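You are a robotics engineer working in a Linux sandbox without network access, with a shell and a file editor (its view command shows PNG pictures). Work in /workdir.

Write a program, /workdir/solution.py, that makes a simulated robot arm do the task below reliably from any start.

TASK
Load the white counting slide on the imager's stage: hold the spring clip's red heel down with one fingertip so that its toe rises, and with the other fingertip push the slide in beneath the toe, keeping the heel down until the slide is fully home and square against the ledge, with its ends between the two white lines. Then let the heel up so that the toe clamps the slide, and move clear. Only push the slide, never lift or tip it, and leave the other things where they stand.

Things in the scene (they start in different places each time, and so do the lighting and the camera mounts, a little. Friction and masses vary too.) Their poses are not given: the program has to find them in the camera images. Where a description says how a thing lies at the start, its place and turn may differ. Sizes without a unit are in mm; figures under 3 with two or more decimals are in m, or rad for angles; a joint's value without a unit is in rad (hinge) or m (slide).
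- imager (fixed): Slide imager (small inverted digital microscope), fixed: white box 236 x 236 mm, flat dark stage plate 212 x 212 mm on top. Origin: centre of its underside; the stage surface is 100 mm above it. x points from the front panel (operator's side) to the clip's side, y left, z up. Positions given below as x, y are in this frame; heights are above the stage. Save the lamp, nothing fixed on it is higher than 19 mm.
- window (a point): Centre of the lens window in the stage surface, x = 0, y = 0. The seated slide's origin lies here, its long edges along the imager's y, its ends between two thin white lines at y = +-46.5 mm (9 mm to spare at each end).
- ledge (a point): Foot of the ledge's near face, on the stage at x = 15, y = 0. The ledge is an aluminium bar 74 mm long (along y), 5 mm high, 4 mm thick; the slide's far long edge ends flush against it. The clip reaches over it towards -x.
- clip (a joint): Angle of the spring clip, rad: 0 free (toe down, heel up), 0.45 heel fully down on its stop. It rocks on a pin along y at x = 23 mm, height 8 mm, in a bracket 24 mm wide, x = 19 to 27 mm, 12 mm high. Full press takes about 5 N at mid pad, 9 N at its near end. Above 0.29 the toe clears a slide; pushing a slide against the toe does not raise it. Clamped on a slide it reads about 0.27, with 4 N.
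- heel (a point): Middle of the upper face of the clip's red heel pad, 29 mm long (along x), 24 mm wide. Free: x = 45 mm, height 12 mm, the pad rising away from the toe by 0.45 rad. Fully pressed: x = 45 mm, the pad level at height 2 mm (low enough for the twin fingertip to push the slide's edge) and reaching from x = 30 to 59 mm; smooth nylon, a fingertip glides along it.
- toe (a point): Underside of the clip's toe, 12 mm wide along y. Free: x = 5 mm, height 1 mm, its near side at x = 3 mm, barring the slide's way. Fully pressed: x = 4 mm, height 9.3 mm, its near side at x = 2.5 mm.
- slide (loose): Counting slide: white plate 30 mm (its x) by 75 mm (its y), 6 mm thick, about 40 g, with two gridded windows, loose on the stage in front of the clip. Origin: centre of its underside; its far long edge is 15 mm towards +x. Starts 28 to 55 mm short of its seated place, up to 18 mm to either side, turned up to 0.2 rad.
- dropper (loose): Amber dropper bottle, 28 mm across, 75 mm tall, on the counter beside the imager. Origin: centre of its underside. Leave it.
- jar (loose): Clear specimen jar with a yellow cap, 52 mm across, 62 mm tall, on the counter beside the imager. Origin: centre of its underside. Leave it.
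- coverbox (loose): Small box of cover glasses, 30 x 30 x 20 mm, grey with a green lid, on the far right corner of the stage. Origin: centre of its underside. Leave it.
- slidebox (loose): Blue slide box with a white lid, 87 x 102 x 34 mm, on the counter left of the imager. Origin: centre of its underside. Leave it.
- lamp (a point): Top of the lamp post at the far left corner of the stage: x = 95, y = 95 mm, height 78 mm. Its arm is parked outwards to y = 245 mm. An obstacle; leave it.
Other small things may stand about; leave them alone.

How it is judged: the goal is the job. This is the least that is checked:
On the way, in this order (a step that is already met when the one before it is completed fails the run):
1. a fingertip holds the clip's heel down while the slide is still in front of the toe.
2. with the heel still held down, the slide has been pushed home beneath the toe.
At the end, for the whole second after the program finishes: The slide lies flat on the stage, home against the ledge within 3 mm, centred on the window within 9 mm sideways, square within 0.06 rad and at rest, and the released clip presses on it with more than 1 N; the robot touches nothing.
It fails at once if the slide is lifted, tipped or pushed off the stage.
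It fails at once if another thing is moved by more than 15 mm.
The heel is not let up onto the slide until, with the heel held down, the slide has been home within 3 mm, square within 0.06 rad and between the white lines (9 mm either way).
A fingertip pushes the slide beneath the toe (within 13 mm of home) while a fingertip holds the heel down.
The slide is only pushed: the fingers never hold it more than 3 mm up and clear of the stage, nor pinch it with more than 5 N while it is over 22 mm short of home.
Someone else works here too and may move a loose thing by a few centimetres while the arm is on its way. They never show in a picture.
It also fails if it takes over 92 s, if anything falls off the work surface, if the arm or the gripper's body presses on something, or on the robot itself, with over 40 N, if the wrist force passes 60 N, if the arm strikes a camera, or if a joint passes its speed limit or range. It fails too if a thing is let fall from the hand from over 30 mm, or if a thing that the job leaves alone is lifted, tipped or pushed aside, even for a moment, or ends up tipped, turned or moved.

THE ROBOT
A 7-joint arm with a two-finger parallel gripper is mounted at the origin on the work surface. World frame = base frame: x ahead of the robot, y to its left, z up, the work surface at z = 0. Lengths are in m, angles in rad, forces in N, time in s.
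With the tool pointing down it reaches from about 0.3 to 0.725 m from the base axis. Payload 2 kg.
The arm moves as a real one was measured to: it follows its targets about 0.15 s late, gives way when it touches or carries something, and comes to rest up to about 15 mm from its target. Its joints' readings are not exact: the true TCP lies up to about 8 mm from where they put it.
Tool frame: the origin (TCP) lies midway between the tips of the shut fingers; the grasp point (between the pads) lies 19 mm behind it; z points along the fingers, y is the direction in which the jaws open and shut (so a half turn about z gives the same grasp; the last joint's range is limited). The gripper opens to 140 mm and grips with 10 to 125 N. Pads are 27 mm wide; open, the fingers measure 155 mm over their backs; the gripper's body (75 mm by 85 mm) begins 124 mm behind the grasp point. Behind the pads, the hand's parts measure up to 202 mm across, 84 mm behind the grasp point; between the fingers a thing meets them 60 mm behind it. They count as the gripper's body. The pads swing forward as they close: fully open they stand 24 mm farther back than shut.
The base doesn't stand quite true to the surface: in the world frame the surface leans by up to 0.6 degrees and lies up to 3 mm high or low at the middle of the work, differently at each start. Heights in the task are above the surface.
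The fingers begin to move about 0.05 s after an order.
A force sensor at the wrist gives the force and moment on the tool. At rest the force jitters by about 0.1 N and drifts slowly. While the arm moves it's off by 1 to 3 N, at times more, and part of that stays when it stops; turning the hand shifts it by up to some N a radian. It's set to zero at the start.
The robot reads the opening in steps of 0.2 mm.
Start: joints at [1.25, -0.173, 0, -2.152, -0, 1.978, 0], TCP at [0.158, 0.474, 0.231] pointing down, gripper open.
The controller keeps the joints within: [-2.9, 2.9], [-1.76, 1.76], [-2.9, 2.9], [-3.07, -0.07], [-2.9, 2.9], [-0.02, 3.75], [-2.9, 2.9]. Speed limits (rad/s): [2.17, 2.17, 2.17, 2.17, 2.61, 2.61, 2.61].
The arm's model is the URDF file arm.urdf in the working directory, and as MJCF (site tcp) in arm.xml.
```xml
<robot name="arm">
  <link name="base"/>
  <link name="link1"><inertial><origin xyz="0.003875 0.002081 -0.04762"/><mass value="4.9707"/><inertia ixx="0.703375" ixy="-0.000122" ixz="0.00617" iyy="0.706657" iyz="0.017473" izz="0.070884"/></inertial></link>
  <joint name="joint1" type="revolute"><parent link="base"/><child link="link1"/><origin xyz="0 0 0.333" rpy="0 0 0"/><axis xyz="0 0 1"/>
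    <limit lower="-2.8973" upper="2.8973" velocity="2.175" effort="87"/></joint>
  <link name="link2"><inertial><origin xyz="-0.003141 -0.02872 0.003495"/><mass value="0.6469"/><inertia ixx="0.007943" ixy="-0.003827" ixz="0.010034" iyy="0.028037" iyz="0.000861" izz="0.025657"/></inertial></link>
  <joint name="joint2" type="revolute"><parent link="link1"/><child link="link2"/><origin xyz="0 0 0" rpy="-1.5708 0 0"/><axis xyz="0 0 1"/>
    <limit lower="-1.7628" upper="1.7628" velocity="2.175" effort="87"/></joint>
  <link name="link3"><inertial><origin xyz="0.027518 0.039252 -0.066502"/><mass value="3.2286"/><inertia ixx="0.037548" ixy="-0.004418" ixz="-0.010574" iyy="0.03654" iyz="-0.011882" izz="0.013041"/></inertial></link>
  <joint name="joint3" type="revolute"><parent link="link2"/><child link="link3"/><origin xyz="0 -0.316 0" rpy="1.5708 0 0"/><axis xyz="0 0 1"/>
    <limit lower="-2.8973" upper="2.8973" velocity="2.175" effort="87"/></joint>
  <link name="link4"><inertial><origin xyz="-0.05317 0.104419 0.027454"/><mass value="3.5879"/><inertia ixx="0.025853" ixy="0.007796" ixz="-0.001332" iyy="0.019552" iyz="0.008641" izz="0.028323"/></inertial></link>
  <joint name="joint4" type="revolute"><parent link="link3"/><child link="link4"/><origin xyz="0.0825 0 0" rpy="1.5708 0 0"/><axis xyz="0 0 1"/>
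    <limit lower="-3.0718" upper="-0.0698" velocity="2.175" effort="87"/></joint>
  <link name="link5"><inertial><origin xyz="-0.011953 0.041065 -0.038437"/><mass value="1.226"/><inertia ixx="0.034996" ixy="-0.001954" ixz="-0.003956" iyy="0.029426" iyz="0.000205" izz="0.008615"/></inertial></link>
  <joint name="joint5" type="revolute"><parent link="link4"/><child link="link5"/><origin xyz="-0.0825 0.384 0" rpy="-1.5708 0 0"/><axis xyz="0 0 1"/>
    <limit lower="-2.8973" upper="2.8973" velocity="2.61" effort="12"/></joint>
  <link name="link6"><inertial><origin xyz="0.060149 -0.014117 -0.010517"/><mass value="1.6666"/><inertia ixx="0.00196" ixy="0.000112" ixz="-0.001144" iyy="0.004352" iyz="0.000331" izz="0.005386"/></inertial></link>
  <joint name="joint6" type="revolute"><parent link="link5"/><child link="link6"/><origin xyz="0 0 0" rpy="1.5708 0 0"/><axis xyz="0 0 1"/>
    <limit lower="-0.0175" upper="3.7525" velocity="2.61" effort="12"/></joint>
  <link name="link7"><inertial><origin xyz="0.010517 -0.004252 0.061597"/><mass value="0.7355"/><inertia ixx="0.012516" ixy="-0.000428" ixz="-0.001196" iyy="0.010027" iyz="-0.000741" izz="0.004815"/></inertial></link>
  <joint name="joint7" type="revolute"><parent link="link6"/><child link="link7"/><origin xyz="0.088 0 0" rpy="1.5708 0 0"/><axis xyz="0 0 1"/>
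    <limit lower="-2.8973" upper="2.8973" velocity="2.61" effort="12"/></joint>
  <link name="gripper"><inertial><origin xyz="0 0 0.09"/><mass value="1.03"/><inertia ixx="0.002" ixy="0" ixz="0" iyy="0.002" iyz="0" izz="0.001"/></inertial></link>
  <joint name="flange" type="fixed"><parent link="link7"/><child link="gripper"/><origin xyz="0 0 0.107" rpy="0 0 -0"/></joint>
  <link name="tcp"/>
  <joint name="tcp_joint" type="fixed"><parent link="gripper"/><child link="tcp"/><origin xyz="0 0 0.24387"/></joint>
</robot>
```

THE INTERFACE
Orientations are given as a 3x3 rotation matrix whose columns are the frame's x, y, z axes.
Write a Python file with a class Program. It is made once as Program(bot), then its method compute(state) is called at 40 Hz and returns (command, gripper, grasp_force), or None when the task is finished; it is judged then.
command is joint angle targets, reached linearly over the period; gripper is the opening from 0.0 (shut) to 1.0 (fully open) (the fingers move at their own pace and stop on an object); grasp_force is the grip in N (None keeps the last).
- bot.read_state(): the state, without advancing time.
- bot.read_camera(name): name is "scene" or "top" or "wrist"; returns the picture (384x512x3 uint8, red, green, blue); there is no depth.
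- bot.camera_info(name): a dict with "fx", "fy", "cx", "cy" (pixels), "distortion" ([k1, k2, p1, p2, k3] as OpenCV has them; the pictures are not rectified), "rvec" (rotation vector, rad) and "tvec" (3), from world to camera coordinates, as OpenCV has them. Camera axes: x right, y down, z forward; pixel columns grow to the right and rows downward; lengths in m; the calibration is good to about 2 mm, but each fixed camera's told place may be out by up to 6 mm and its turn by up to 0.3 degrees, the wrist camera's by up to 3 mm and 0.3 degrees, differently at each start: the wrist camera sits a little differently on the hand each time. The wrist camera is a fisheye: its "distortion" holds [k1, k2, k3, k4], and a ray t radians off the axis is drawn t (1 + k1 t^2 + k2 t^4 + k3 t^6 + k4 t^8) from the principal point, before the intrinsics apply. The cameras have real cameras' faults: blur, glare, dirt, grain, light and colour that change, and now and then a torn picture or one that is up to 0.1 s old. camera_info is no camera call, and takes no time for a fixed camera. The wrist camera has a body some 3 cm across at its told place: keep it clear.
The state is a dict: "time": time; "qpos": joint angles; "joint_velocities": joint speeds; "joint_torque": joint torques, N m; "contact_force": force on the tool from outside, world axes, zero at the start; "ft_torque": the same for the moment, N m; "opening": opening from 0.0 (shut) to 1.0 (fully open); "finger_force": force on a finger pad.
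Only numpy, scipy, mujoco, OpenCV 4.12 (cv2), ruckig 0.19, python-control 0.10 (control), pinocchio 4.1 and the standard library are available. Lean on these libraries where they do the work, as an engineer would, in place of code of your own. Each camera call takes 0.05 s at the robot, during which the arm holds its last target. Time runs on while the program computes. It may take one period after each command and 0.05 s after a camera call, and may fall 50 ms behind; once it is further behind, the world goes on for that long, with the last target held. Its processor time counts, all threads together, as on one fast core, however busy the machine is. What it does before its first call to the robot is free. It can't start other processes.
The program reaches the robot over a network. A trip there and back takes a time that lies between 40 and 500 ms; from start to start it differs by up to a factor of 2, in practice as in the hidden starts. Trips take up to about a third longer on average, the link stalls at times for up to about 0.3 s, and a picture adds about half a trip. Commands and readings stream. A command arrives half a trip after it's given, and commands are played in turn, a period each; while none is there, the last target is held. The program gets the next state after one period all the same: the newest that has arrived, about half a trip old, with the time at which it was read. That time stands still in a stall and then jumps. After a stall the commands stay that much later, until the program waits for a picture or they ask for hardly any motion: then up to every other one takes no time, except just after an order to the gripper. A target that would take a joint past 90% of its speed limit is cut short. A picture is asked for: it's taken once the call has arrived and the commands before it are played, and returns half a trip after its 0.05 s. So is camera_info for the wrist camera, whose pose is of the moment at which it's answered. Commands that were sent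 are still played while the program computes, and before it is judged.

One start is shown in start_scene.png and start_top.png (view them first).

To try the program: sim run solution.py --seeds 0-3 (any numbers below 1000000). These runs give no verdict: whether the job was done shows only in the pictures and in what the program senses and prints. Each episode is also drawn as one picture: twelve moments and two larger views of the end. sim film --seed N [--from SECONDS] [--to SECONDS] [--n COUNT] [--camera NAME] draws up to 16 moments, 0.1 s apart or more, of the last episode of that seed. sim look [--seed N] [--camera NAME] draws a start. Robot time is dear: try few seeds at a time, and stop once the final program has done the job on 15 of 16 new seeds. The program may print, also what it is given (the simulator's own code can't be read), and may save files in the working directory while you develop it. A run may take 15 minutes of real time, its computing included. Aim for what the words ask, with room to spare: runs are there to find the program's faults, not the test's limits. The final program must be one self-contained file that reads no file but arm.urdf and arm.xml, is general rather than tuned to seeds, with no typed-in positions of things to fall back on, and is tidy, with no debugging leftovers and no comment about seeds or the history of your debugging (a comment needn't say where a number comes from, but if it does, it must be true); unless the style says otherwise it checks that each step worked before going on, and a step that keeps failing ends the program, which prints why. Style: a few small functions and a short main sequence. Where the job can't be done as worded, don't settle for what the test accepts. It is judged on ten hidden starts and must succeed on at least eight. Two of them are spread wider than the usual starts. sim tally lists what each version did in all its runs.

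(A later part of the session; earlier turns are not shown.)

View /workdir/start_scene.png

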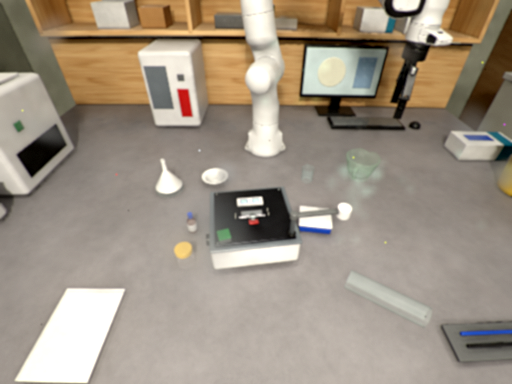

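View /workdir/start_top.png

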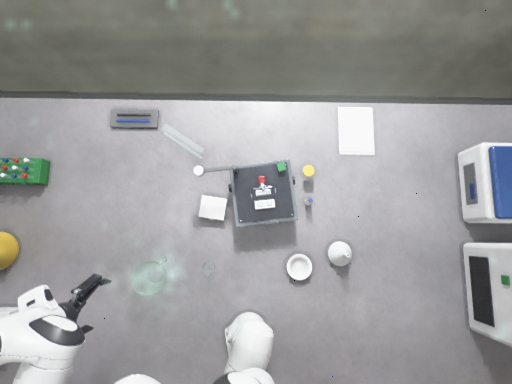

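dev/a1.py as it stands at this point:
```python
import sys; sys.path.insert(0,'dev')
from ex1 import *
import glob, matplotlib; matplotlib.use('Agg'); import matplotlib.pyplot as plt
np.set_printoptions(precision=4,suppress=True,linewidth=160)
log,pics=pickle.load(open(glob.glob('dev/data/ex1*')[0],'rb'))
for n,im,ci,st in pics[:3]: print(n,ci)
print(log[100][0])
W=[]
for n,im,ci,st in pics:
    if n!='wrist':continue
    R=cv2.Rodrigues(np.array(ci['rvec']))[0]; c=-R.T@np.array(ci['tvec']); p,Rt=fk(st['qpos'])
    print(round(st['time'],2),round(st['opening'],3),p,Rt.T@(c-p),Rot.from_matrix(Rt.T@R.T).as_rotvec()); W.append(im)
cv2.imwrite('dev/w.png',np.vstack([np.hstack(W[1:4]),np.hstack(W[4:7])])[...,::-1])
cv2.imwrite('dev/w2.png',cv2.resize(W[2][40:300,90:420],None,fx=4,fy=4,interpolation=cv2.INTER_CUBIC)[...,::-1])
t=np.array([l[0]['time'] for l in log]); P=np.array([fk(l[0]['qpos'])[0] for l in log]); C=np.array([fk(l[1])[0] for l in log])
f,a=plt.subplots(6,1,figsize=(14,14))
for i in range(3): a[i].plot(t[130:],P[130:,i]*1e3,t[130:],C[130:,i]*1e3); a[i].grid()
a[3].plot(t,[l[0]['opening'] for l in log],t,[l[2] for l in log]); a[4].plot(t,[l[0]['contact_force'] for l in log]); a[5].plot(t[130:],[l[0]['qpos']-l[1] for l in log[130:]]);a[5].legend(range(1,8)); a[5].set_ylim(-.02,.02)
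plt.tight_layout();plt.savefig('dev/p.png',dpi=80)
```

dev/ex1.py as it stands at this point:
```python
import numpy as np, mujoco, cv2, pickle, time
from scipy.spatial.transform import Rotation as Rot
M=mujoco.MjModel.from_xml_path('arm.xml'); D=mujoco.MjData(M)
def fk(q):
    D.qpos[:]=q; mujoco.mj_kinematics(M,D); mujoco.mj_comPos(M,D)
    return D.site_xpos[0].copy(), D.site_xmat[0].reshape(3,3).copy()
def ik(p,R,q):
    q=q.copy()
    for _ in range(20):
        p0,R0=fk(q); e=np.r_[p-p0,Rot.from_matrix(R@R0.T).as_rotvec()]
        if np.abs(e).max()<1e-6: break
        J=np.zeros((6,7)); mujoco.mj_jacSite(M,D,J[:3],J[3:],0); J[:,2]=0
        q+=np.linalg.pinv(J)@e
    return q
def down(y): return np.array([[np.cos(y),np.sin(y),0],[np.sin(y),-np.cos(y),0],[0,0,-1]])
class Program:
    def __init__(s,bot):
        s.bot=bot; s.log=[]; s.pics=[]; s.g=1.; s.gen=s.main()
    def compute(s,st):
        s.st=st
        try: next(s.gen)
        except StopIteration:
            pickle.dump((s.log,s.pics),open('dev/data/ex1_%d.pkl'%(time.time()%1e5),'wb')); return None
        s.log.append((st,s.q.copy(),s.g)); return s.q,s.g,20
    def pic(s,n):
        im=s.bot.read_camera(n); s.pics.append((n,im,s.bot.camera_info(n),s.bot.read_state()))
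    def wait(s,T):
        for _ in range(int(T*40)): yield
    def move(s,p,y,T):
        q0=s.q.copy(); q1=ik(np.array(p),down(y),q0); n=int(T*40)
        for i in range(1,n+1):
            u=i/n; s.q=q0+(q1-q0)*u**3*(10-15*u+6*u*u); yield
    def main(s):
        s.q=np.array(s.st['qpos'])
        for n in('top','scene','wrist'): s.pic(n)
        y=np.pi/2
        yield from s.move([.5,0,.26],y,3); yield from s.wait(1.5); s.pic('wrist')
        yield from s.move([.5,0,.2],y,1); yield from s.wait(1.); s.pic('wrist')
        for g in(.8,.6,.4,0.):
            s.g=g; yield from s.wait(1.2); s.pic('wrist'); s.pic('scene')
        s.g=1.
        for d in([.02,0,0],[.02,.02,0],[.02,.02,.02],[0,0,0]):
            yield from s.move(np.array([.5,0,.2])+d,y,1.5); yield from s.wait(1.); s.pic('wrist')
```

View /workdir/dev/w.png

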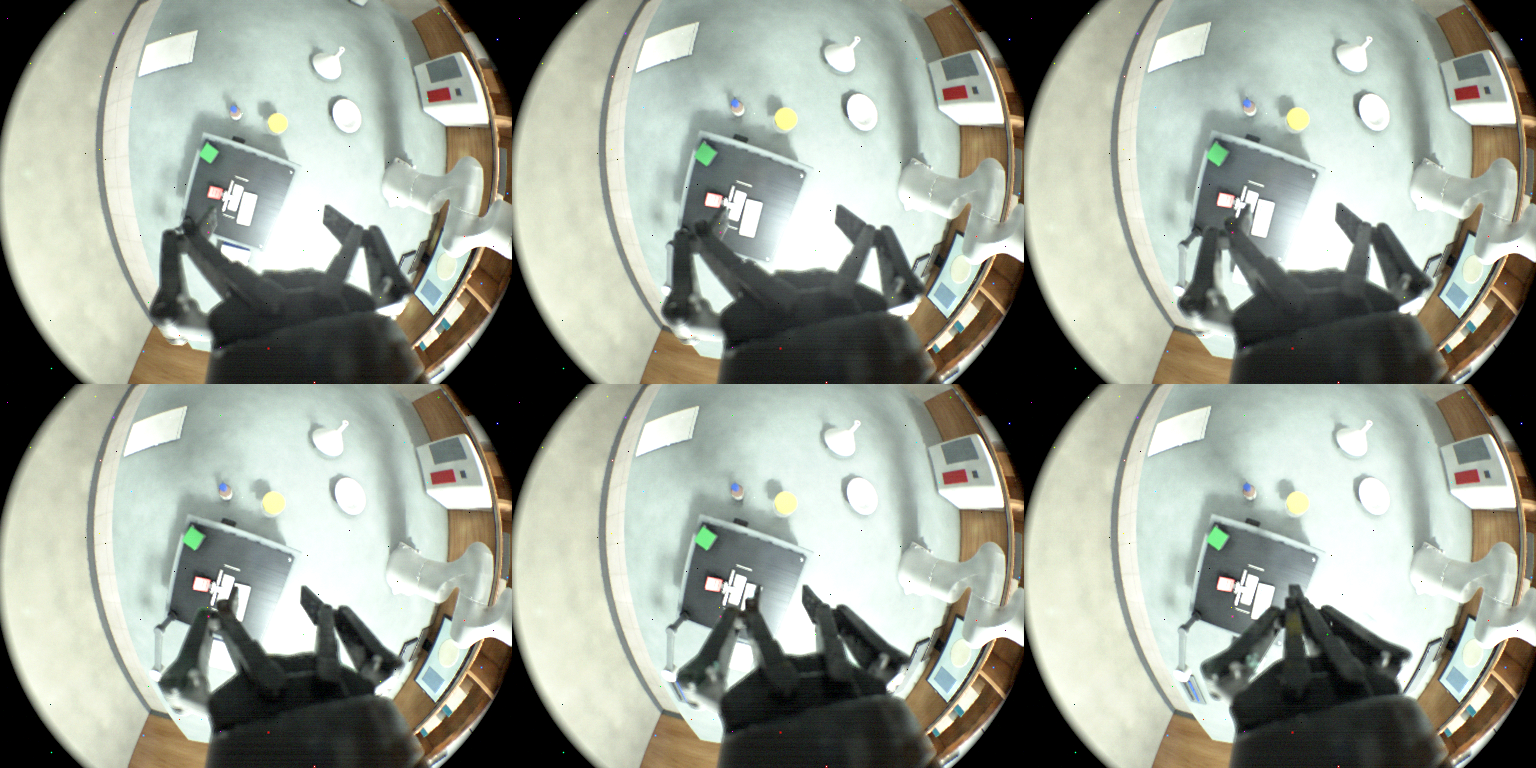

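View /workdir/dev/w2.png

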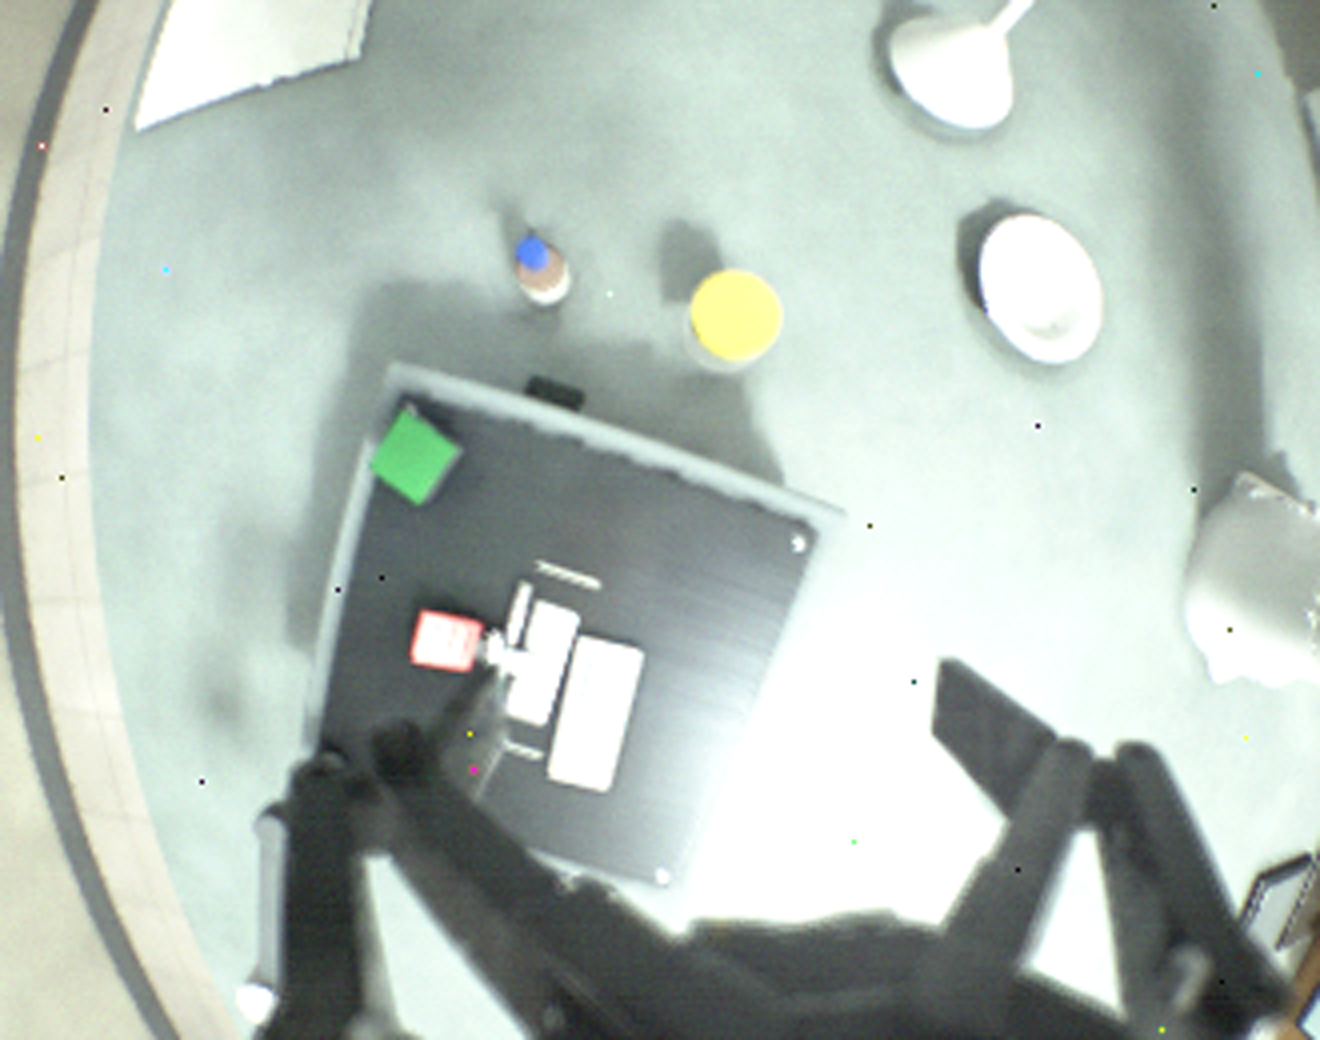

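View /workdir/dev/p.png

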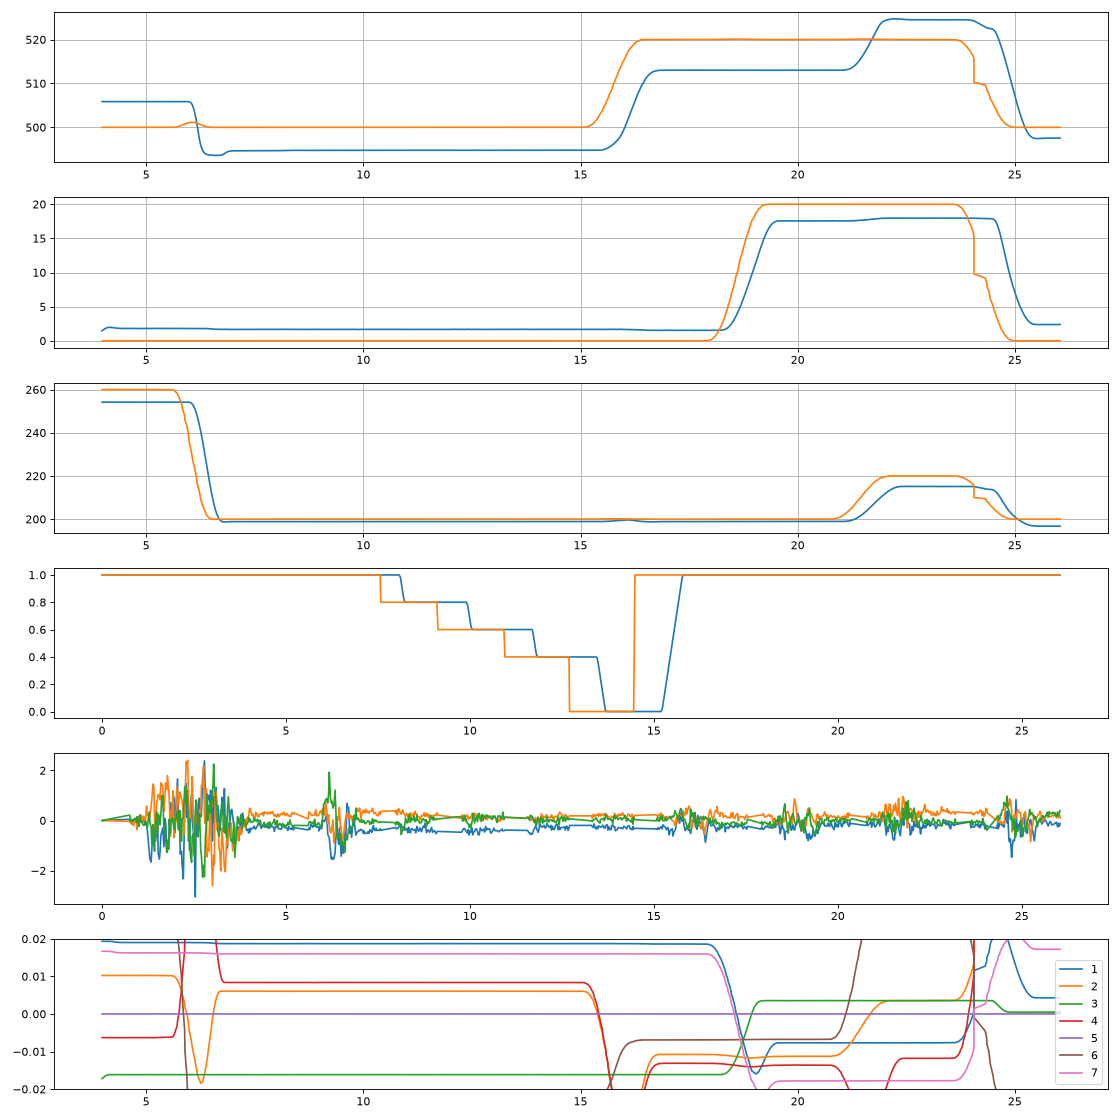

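```bash
cd /workdir; cat > dev/a2.py <<'E'
import sys; sys.path.insert(0,'dev')
from ex1 import *
import glob, matplotlib; matplotlib.use('Agg'); import matplotlib.pyplot as plt
np.set_printoptions(precision=3,suppress=True,linewidth=160)
log,pics=pickle.load(open(glob.glob('dev/data/ex1*')[0],'rb'))
t=np.array([l[0]['time'] for l in log]); q=np.array([l[0]['qpos'] for l in log]); v=np.array([l[0]['joint_velocities'] for l in log]); tau=np.array([l[0]['joint_torque'] for l in log]); qd=np.array([l[1] for l in log])
print(np.diff(t)[:60]); print([round(p[3]['time'],3) for p in pics])
Kq=np.diag([40,30,50,25,35,25,10.]);Kx=np.diag([750,750,750,15,15,15.])
Dq=np.diag([4,6,5,5,3,2,1.]);Dx=np.diag([37,37,37,2,2,2.])
G=[];U=[];lag=12
for i in range(len(t)):
    D.qpos[:]=q[i]; D.qvel[:]=0; mujoco.mj_forward(M,D); G.append(D.qfrc_bias.copy())
    J=np.zeros((6,7)); mujoco.mj_jacBody(M,D,J[:3],J[3:],8)
    U.append((Kq+J.T@Kx@J)@(qd[max(i-lag,0)]-q[i])-(Dq+J.T@Dx@J)@v[i])
G=np.array(G);U=np.array(U)
f,a=plt.subplots(7,1,figsize=(16,16))
for j in range(7): a[j].plot(t,(tau-G)[:,j],t,U[:,j],t,np.clip(v[:,j]*30,-1,1)); a[j].grid(); a[j].set_ylim(-3,3)
plt.tight_layout();plt.savefig('dev/p.png',dpi=80)
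E
python dev/a2.py
```

View /workdir/dev/p.png

```text
[0.75  0.025 0.033 0.017 0.033 0.025 0.017 0.033 0.017 0.033 0.017 0.033 0.017 0.025 0.025 0.033 0.025 0.025 0.025 0.025 0.017 0.033 0.017 0.033 0.017 0.033
 0.025 0.017 0.025 0.033 0.025 0.017 0.033 0.017 0.025 0.025 0.025 0.033 0.025 0.017 0.033 0.017 0.033 0.017 0.033 0.017 0.033 0.017 0.033 0.025 0.025 0.025
 0.017 0.025 0.033 0.017 0.033 0.017 0.033 0.008]
[0.158, 0.383, 0.725, 5.575, 7.933, 9.533, 9.758, 11.3, 11.525, 13.058, 13.275, 14.825, 15.05, 17.875, 20.725, 23.575, 26.408]
```

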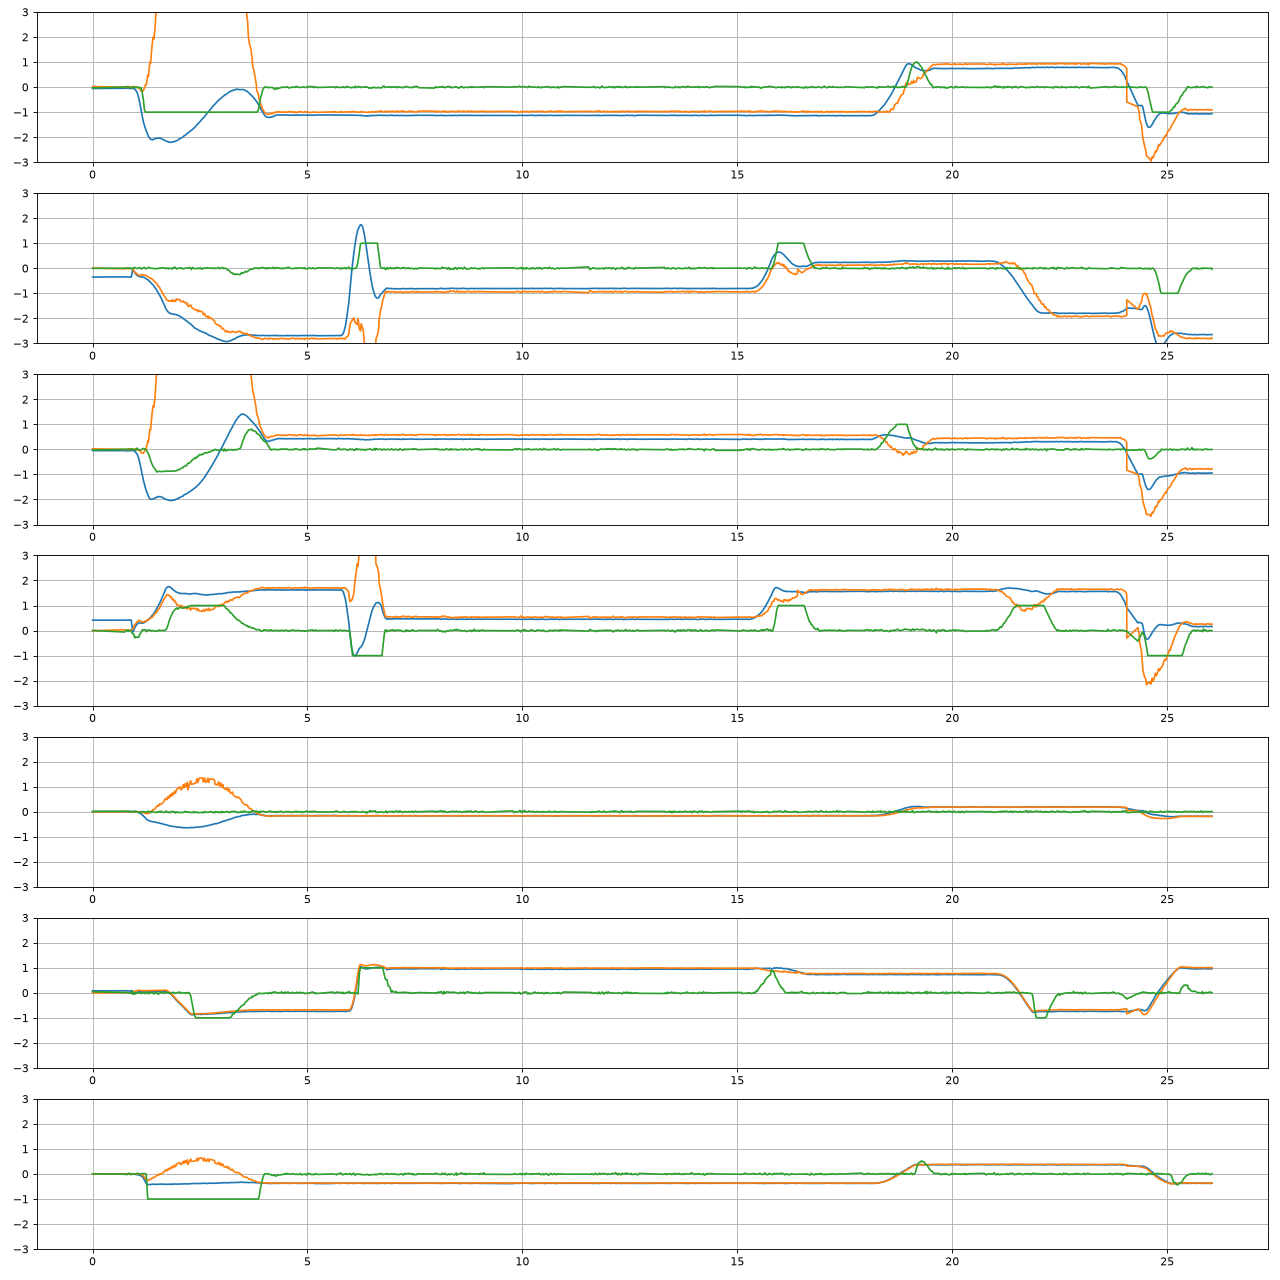

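```bash
cd /workdir; mkdir -p dev/looks; for s in $(seq 0 19); do f=$(sim look --seed $s --camera top | awk '{print $2}'); mv $f dev/looks/top_$s.png; done; python -c "
import cv2,numpy as np
I=[cv2.resize(cv2.imread('dev/looks/top_%d.png'%s)[110:290,170:350],None,fx=1.7,fy=1.7,interpolation=cv2.INTER_CUBIC) for s in range(20)]
cv2.imwrite('dev/w.png',np.vstack([np.hstack(I[i:i+5]) for i in range(0,20,5)]))"
```

View /workdir/dev/w.png

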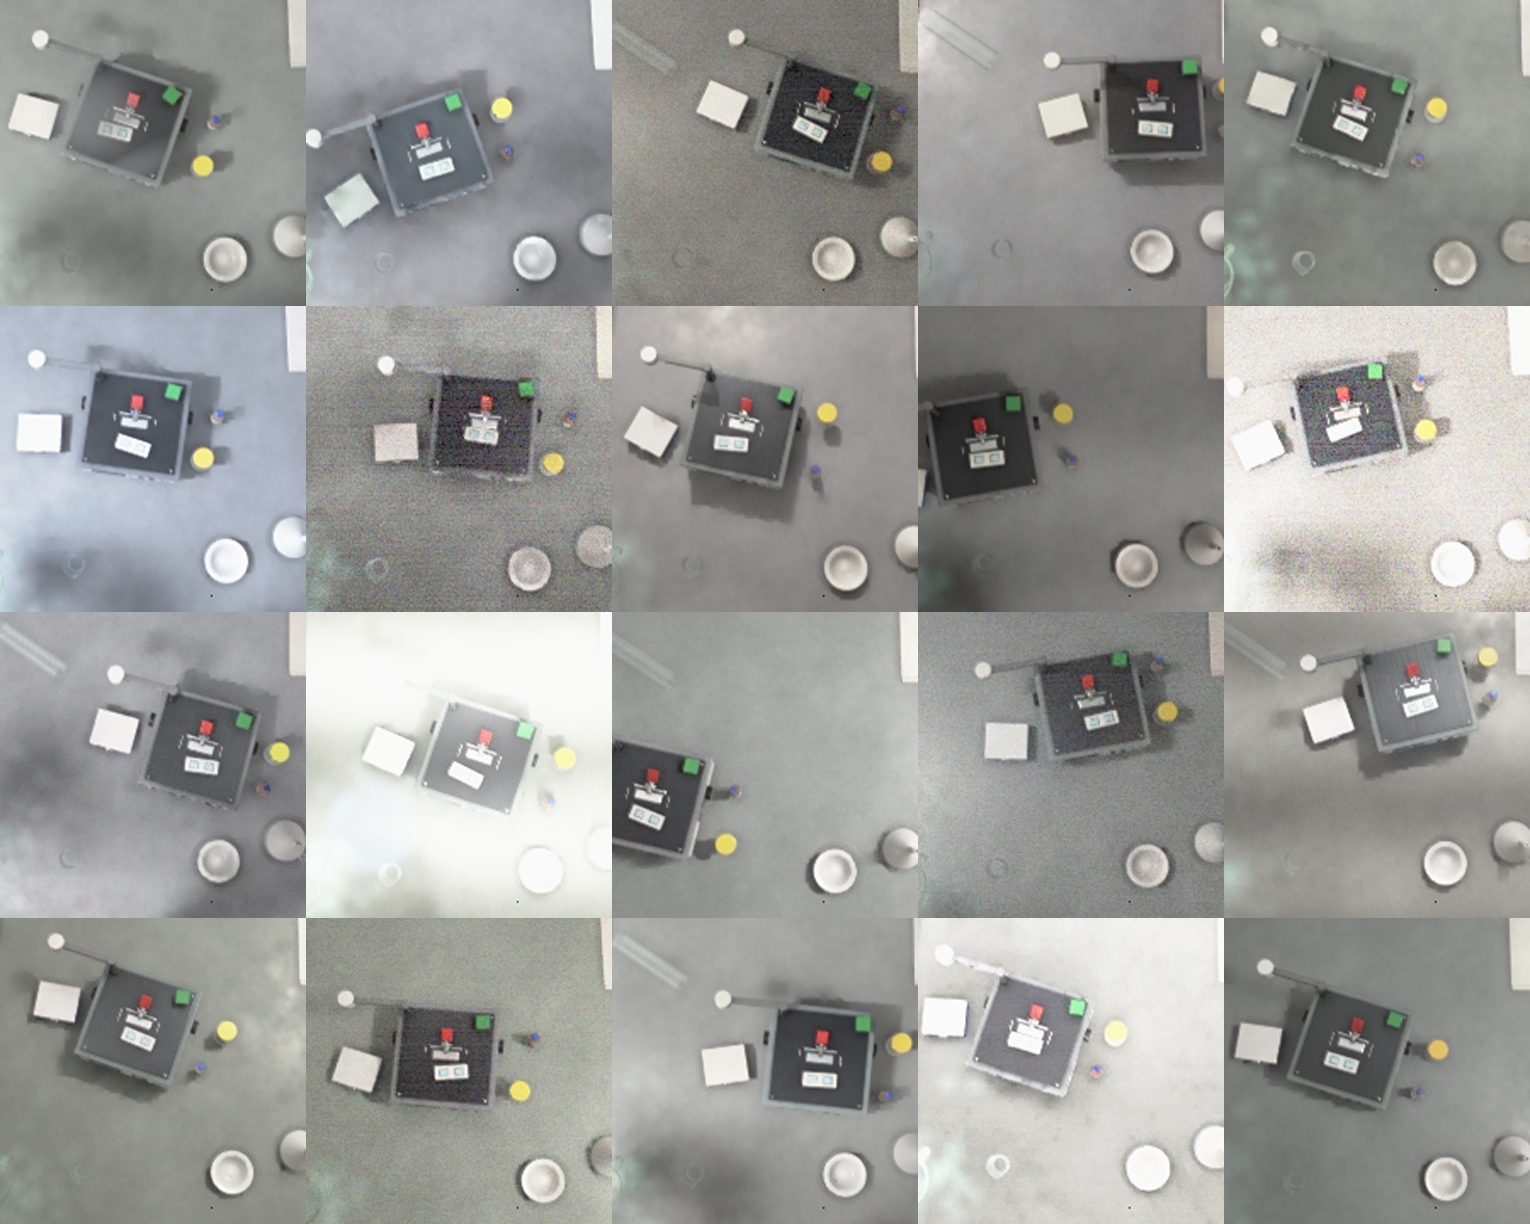

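```bash
cd /workdir; cat > dev/vis0.py <<'E'
import numpy as np, cv2
from scipy import ndimage
from scipy.spatial.transform import Rotation as Rot
MM=1e-3
class Picture:
    def __init__(s,rgb,info,fisheye):
        s.rgb=cv2.medianBlur(rgb,3).astype(np.float32)
        s.grey=cv2.GaussianBlur(np.log(rgb.mean(2,dtype=np.float32)+30),(0,0),.8)
        s.info=info; s.fisheye=fisheye
        s.R=cv2.Rodrigues(np.array(info['rvec']))[0]; s.t=np.array(info['tvec'])
    def project(s,P):
        c=P@s.R.T+s.t; k=s.info['distortion']; r=np.hypot(c[...,0],c[...,1])+1e-9
        if s.fisheye:
            t=np.arctan2(r,c[...,2]); d=t*(1+k[0]*t**2+k[1]*t**4)
        else:
            t=r/c[...,2]; d=t*(1+k[0]*t**2+k[1]*t**4)
        return c[...,:2]*(d/r)[...,None]*[s.info['fx'],s.info['fy']]+[s.info['cx'],s.info['cy']]
    def at(s,P,im=None):
        uv=s.project(P).astype(np.float32); im=s.grey if im is None else im
        u=uv.reshape(-1,uv.shape[-2],2)
        return cv2.remap(im,u,None,cv2.INTER_LINEAR,borderMode=cv2.BORDER_REPLICATE).reshape(P.shape[:-1]+im.shape[2:])
def place(poses,P):
    poses=np.asarray(poses)[...,None,:]; c,s=np.cos(poses[...,3]),np.sin(poses[...,3])
    return np.stack([c*P[:,0]-s*P[:,1],s*P[:,0]+c*P[:,1],0*c+P[:,2]],-1)+poses[...,:3]
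def rect(hx,hy,n):
    u=np.linspace(-.9,.9,n); o=np.ones(n)
    P=np.vstack([np.c_[a*hx*o,u*hy,0*o] for a in(-1,1)]+[np.c_[u*hx,a*hy*o,0*o] for a in(-1,1)])
    N=np.repeat([[-1,0,0],[1,0,0],[0,-1,0],[0,1,0]],n,0); return P,N
def grid(*a): return np.stack(np.meshgrid(*a,indexing='ij'),-1).reshape(-1,len(a))
def coarse(p):
    xs,ys=np.arange(.25,.85,.003),np.arange(-.45,.45,.003)
    G=grid(xs,ys,[.112]).reshape(len(xs),len(ys),3)
    c=p.at(G,p.rgb); red=ndimage.gaussian_filter(c[...,0]-c[...,1:].max(2),2)
    pk=np.argwhere(red==ndimage.maximum_filter(red,11)); pk=pk[np.argsort(-red[tuple(pk.T)])[:4]]
    P,N=rect(.106,.106,12); out=[]
    for i,j in pk:
        g=grid([-.004,0,.004],[-.004,0,.004],[.1],np.arange(-np.pi,np.pi,.03))
        g[:,0]+=xs[i]-.045*np.cos(g[:,3]); g[:,1]+=ys[j]-.045*np.sin(g[:,3])
        sc=np.tanh((p.at(place(g,P+.005*N))-p.at(place(g,P-.005*N)))/.15).mean(1)
        k=sc.argmax(); out.append((sc[k],red[i,j],g[k],sc[np.abs(g[:,3]-g[k,3])>.3].max()))
    return sorted(out,key=lambda o:-o[0])
if __name__=='__main__':
    import pickle,glob
    np.set_printoptions(precision=3,suppress=True)
    log,pics=pickle.load(open(glob.glob('dev/data/ex1*')[0],'rb'))
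    print(coarse(Picture(pics[0][1],pics[0][2],False))[0],coarse(Picture(pics[1][1],pics[1][2],False))[0])
    for s in range(20):
        o=coarse(Picture(cv2.imread('dev/looks/top_%d.png'%s)[...,::-1].copy(),pics[0][2],False)); print(s,'%.2f %.0f'%o[0][:2],o[0][2],'%.2f | %.2f %.0f'%(o[0][3],*o[1][:2]))
E
python dev/vis0.py
```

```text
(np.float32(0.79897577), np.float32(76.95469), array([ 0.57 ,  0.03 ,  0.1  , -0.322]), np.float32(0.37992382)) (np.float32(0.92782944), np.float32(125.15499), array([ 0.559,  0.026,  0.1  , -0.322]), np.float32(0.58709836))
0 0.80 76 [ 0.57   0.03   0.1   -0.322] 0.38 | 0.22 5
1 0.72 115 [0.502 0.036 0.1   0.338] 0.26 | 0.16 7
2 0.97 88 [ 0.579 -0.151  0.1   -0.322] 0.39 | 0.36 29
3 0.90 96 [ 0.597 -0.216  0.1    0.008] 0.35 | 0.28 9
4 0.93 107 [ 0.584  0.023  0.1   -0.322] 0.39 | 0.20 9
5 0.97 107 [ 0.577  0.012  0.1   -0.142] 0.35 | 0.23 8
6 0.86 79 [ 0.577 -0.089  0.1   -0.082] 0.39 | 0.27 19
7 0.90 96 [ 0.572  0.022  0.1   -0.232] 0.30 | 0.14 6
8 0.93 88 [0.527 0.166 0.1   0.188] 0.45 | 0.26 19
9 0.95 109 [0.6   0.037 0.1   0.188] 0.37 | 0.30 16
10 0.86 111 [ 0.534 -0.137  0.1   -0.292] 0.36 | 0.21 14
11 0.75 78 [ 0.513 -0.076  0.1   -0.322] 0.30 | 0.41 1
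12 0.97 91 [ 0.428  0.229  0.1   -0.232] 0.32 | 0.23 12
13 0.92 88 [ 0.638 -0.077  0.1    0.188] 0.35 | 0.27 25
14 0.67 91 [ 0.665 -0.124  0.1    0.218] 0.33 | 0.23 12
15 0.84 93 [ 0.606  0.     0.1   -0.352] 0.33 | 0.32 5
16 0.97 114 [ 0.529  0.001  0.1   -0.082] 0.45 | 0.19 11
17 0.91 122 [ 0.519 -0.15   0.1   -0.112] 0.32 | 0.30 21
18 0.93 97 [ 0.585  0.058  0.1   -0.322] 0.33 | 0.21 22
19 0.92 81 [ 0.555  0.025  0.1   -0.322] 0.29 | 0.19 4
```

```bash
cd /workdir; cat > dev/ex2.py <<'E'
import sys; sys.path.insert(0,'/workdir/dev')
exec(open('/workdir/dev/ex1.py').read().replace('ex1_','ex2_').split('    def main')[0]+'''
    def main(s):
        s.q=np.array(s.st['qpos'])
        for n in('top','scene','wrist'): s.pic(n)
        g=coarse(Picture(s.pics[0][1],s.pics[0][2],False))[0][2]; print(g)
        y=g[3]+np.pi/2
        W=lambda *p: place(g,np.array([p]))[0]
        yield from s.move(W(-.02,.015,.12),y,2.5); yield from s.wait(.5)
        q0=s.q.copy(); a=np.array([.05,.04,-.05,-.05,.09,.09,.12])
        for i in range(240):
            s.q=q0+a*np.sin(i/160*2*np.pi); yield
        yield from s.move(W(-.02,.015,.07),y,1); yield from s.wait(.6); s.pic('wrist')
        yield from s.move(W(-.02,.015,.03),y,1); yield from s.wait(.6); s.pic('wrist'); s.pic('wrist')
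''')
exec(open('/workdir/dev/vis0.py').read().split("if __name__")[0])
E
sim run dev/ex2.py --seeds 1-3
cat > dev/a3.py <<'E'
import sys; sys.path.insert(0,'dev')
from ex1 import *
import glob, matplotlib; matplotlib.use('Agg'); import matplotlib.pyplot as plt
np.set_printoptions(precision=3,suppress=True,linewidth=160)
f,a=plt.subplots(2,4,figsize=(18,10)); a=a.ravel(); W=[]
for fn in sorted(glob.glob('dev/data/ex2*')):
    log,pics=pickle.load(open(fn,'rb')); print(fn,[round(p[3]['time'],3) for p in pics])
    t=np.array([l[0]['time'] for l in log]); q=np.array([l[0]['qpos'] for l in log]); v=np.array([l[0]['joint_velocities'] for l in log]); tau=np.array([l[0]['joint_torque'] for l in log]); qd=np.array([l[1] for l in log])
    acc=np.gradient(cv2.GaussianBlur(v,(1,9),0),axis=0)*40
    G=[]
    for i in range(len(t)):
        D.qpos[:]=q[i]; D.qvel[:]=v[i]; D.qacc[:]=acc[i]; mujoco.mj_inverse(M,D); G.append(D.qfrc_inverse.copy())
    r=tau-np.array(G)
    for j in range(7): a[j].plot(v[140:370,j],r[140:370,j],'.'); a[j].grid(True)
    print(r[0])
    n,im,ci,st=pics[-1]; R=cv2.Rodrigues(np.array(ci['rvec']))[0]; c=-R.T@np.array(ci['tvec']); p,Rt=fk(st['qpos']); print(Rt.T@(c-p)*1e3,Rot.from_matrix(Rt.T@R.T).as_rotvec(),ci['fx'],ci['cx'])
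    W.append(np.vstack([cv2.resize(pics[k][1][70:300,140:400],None,fx=2.4,fy=2.4,interpolation=cv2.INTER_CUBIC) for k in(2,-1)]))
cv2.imwrite('dev/w.png',np.hstack(W)[...,::-1])
plt.tight_layout();plt.savefig('dev/p.png',dpi=80)
E
python dev/a3.py
```

View /workdir/dev/p.png

View /workdir/dev/w.png

```text
seed 1: ran (14.9 s, 0.07 s of it while the program computed)
  peaks (forces smoothed over 0.04 s; joint_speed as a share of its limit): {'wrist_N': 1.01, 'joint_speed': 0.5}
  printed:
    [0.49712318 0.05134063 0.1        0.30840735]
seed 2: stopped at 3.73 s: the arm or the gripper's body pressed on something with over 40 N (3.73 s, 0.07 s of it while the program computed)
  peaks (forces smoothed over 0.04 s; joint_speed as a share of its limit): {'wrist_N': 36.5, 'joint_speed': 1.01}
  printed:
    [ 0.58789957 -0.15306349  0.1        -0.29159265]
seed 3: ran (15.09 s, 0.07 s of it while the program computed)
  peaks (forces smoothed over 0.04 s; joint_speed as a share of its limit): {'wrist_N': 13.06, 'joint_speed': 0.96}
  printed:
    [ 0.58203319 -0.19172791  0.1         0.03840735]
seed 1 drawn, picture: /workdir/pics/film_4_1.png
seed 2 drawn, picture: /workdir/pics/film_4_2.png
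seed 3 drawn, picture: /workdir/pics/film_4_3.png
3 run
dev/data/ex2_19383.pkl [0.133, 0.3, 0.542, 11.475, 13.325, 13.567]
[-0.209 -0.094 -0.225  0.463  0.008  0.102 -0.002]
[ -73.06    18.112 -224.472] [-0.176  0.176 -1.563] 170.4 255.5
```

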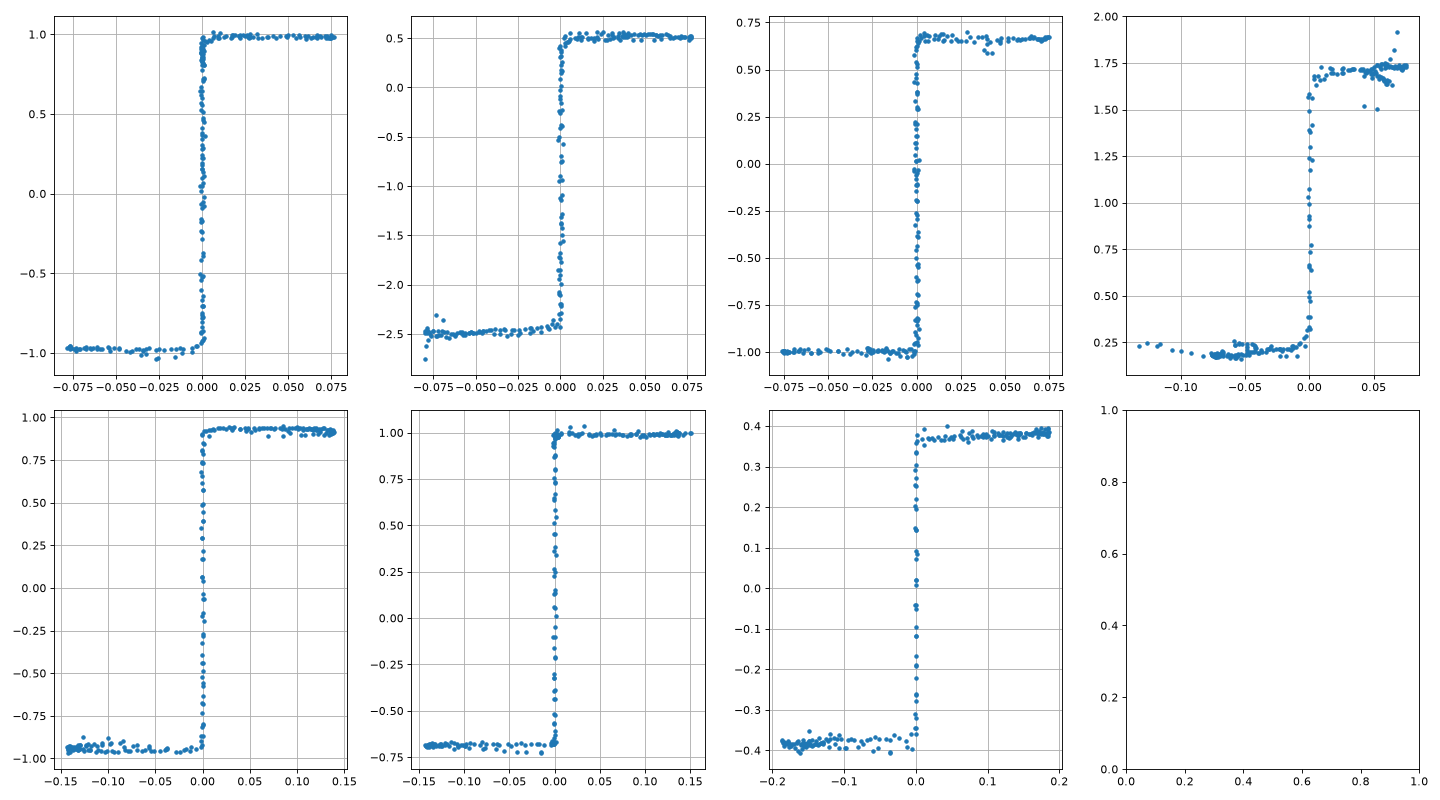

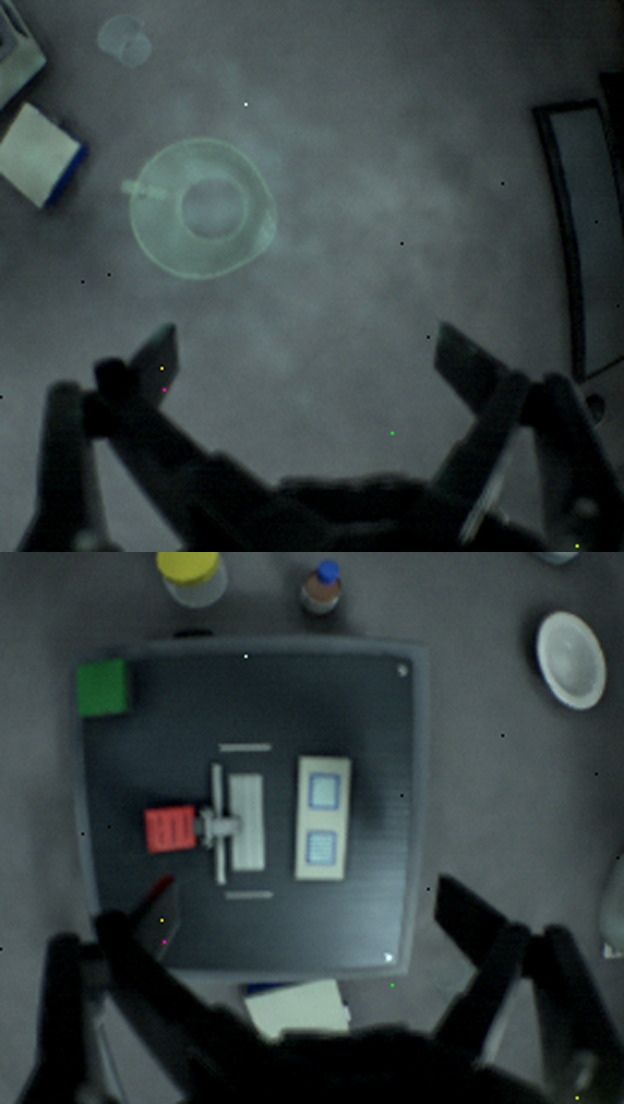

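View /workdir/pics/film_4_2.png

```bash
cd /workdir; ls -la dev/data; python -c "
import sys; sys.path.insert(0,'dev')
from ex1 import *
q=np.array([1.25, -0.173, 0, -2.152, -0, 1.978, 0])
print(ik(np.array([.57,-.135,.22]),down(1.28),q),ik(np.array([.56,-.177,.22]),down(1.61),q))"
```

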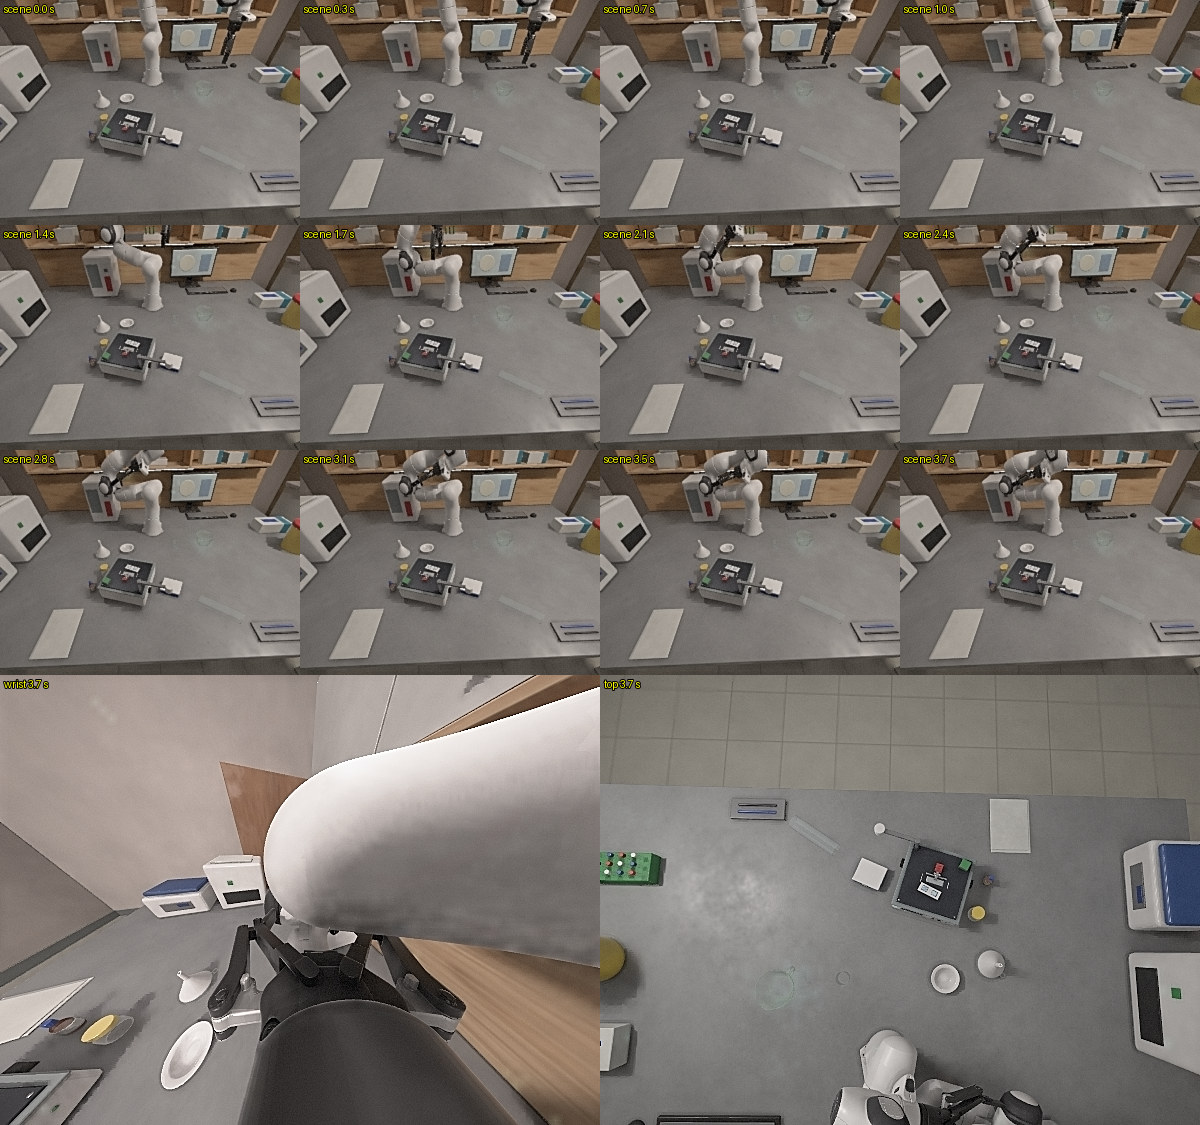

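```text
total 13944
drwxr-xr-x 2 agent agent     4096 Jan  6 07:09 .
drwxr-xr-x 4 agent agent     4096 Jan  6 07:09 ..
-rw-r--r-- 1 agent agent 10474084 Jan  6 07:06 ex1_19174.pkl
-rw-r--r-- 1 agent agent  3792434 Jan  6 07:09 ex2_19383.pkl
[-2.32559226e-01 -7.53063124e+01 -3.77871503e-13 -3.32836135e+01
 -6.28319319e+00 -4.20226988e+01 -7.79574225e+00] [ 2.83545556e+00 -1.59385948e+00 -8.56110700e-16 -6.61745513e-01
 -2.11015077e-07 -9.32113968e-01  1.22546278e+00]
```

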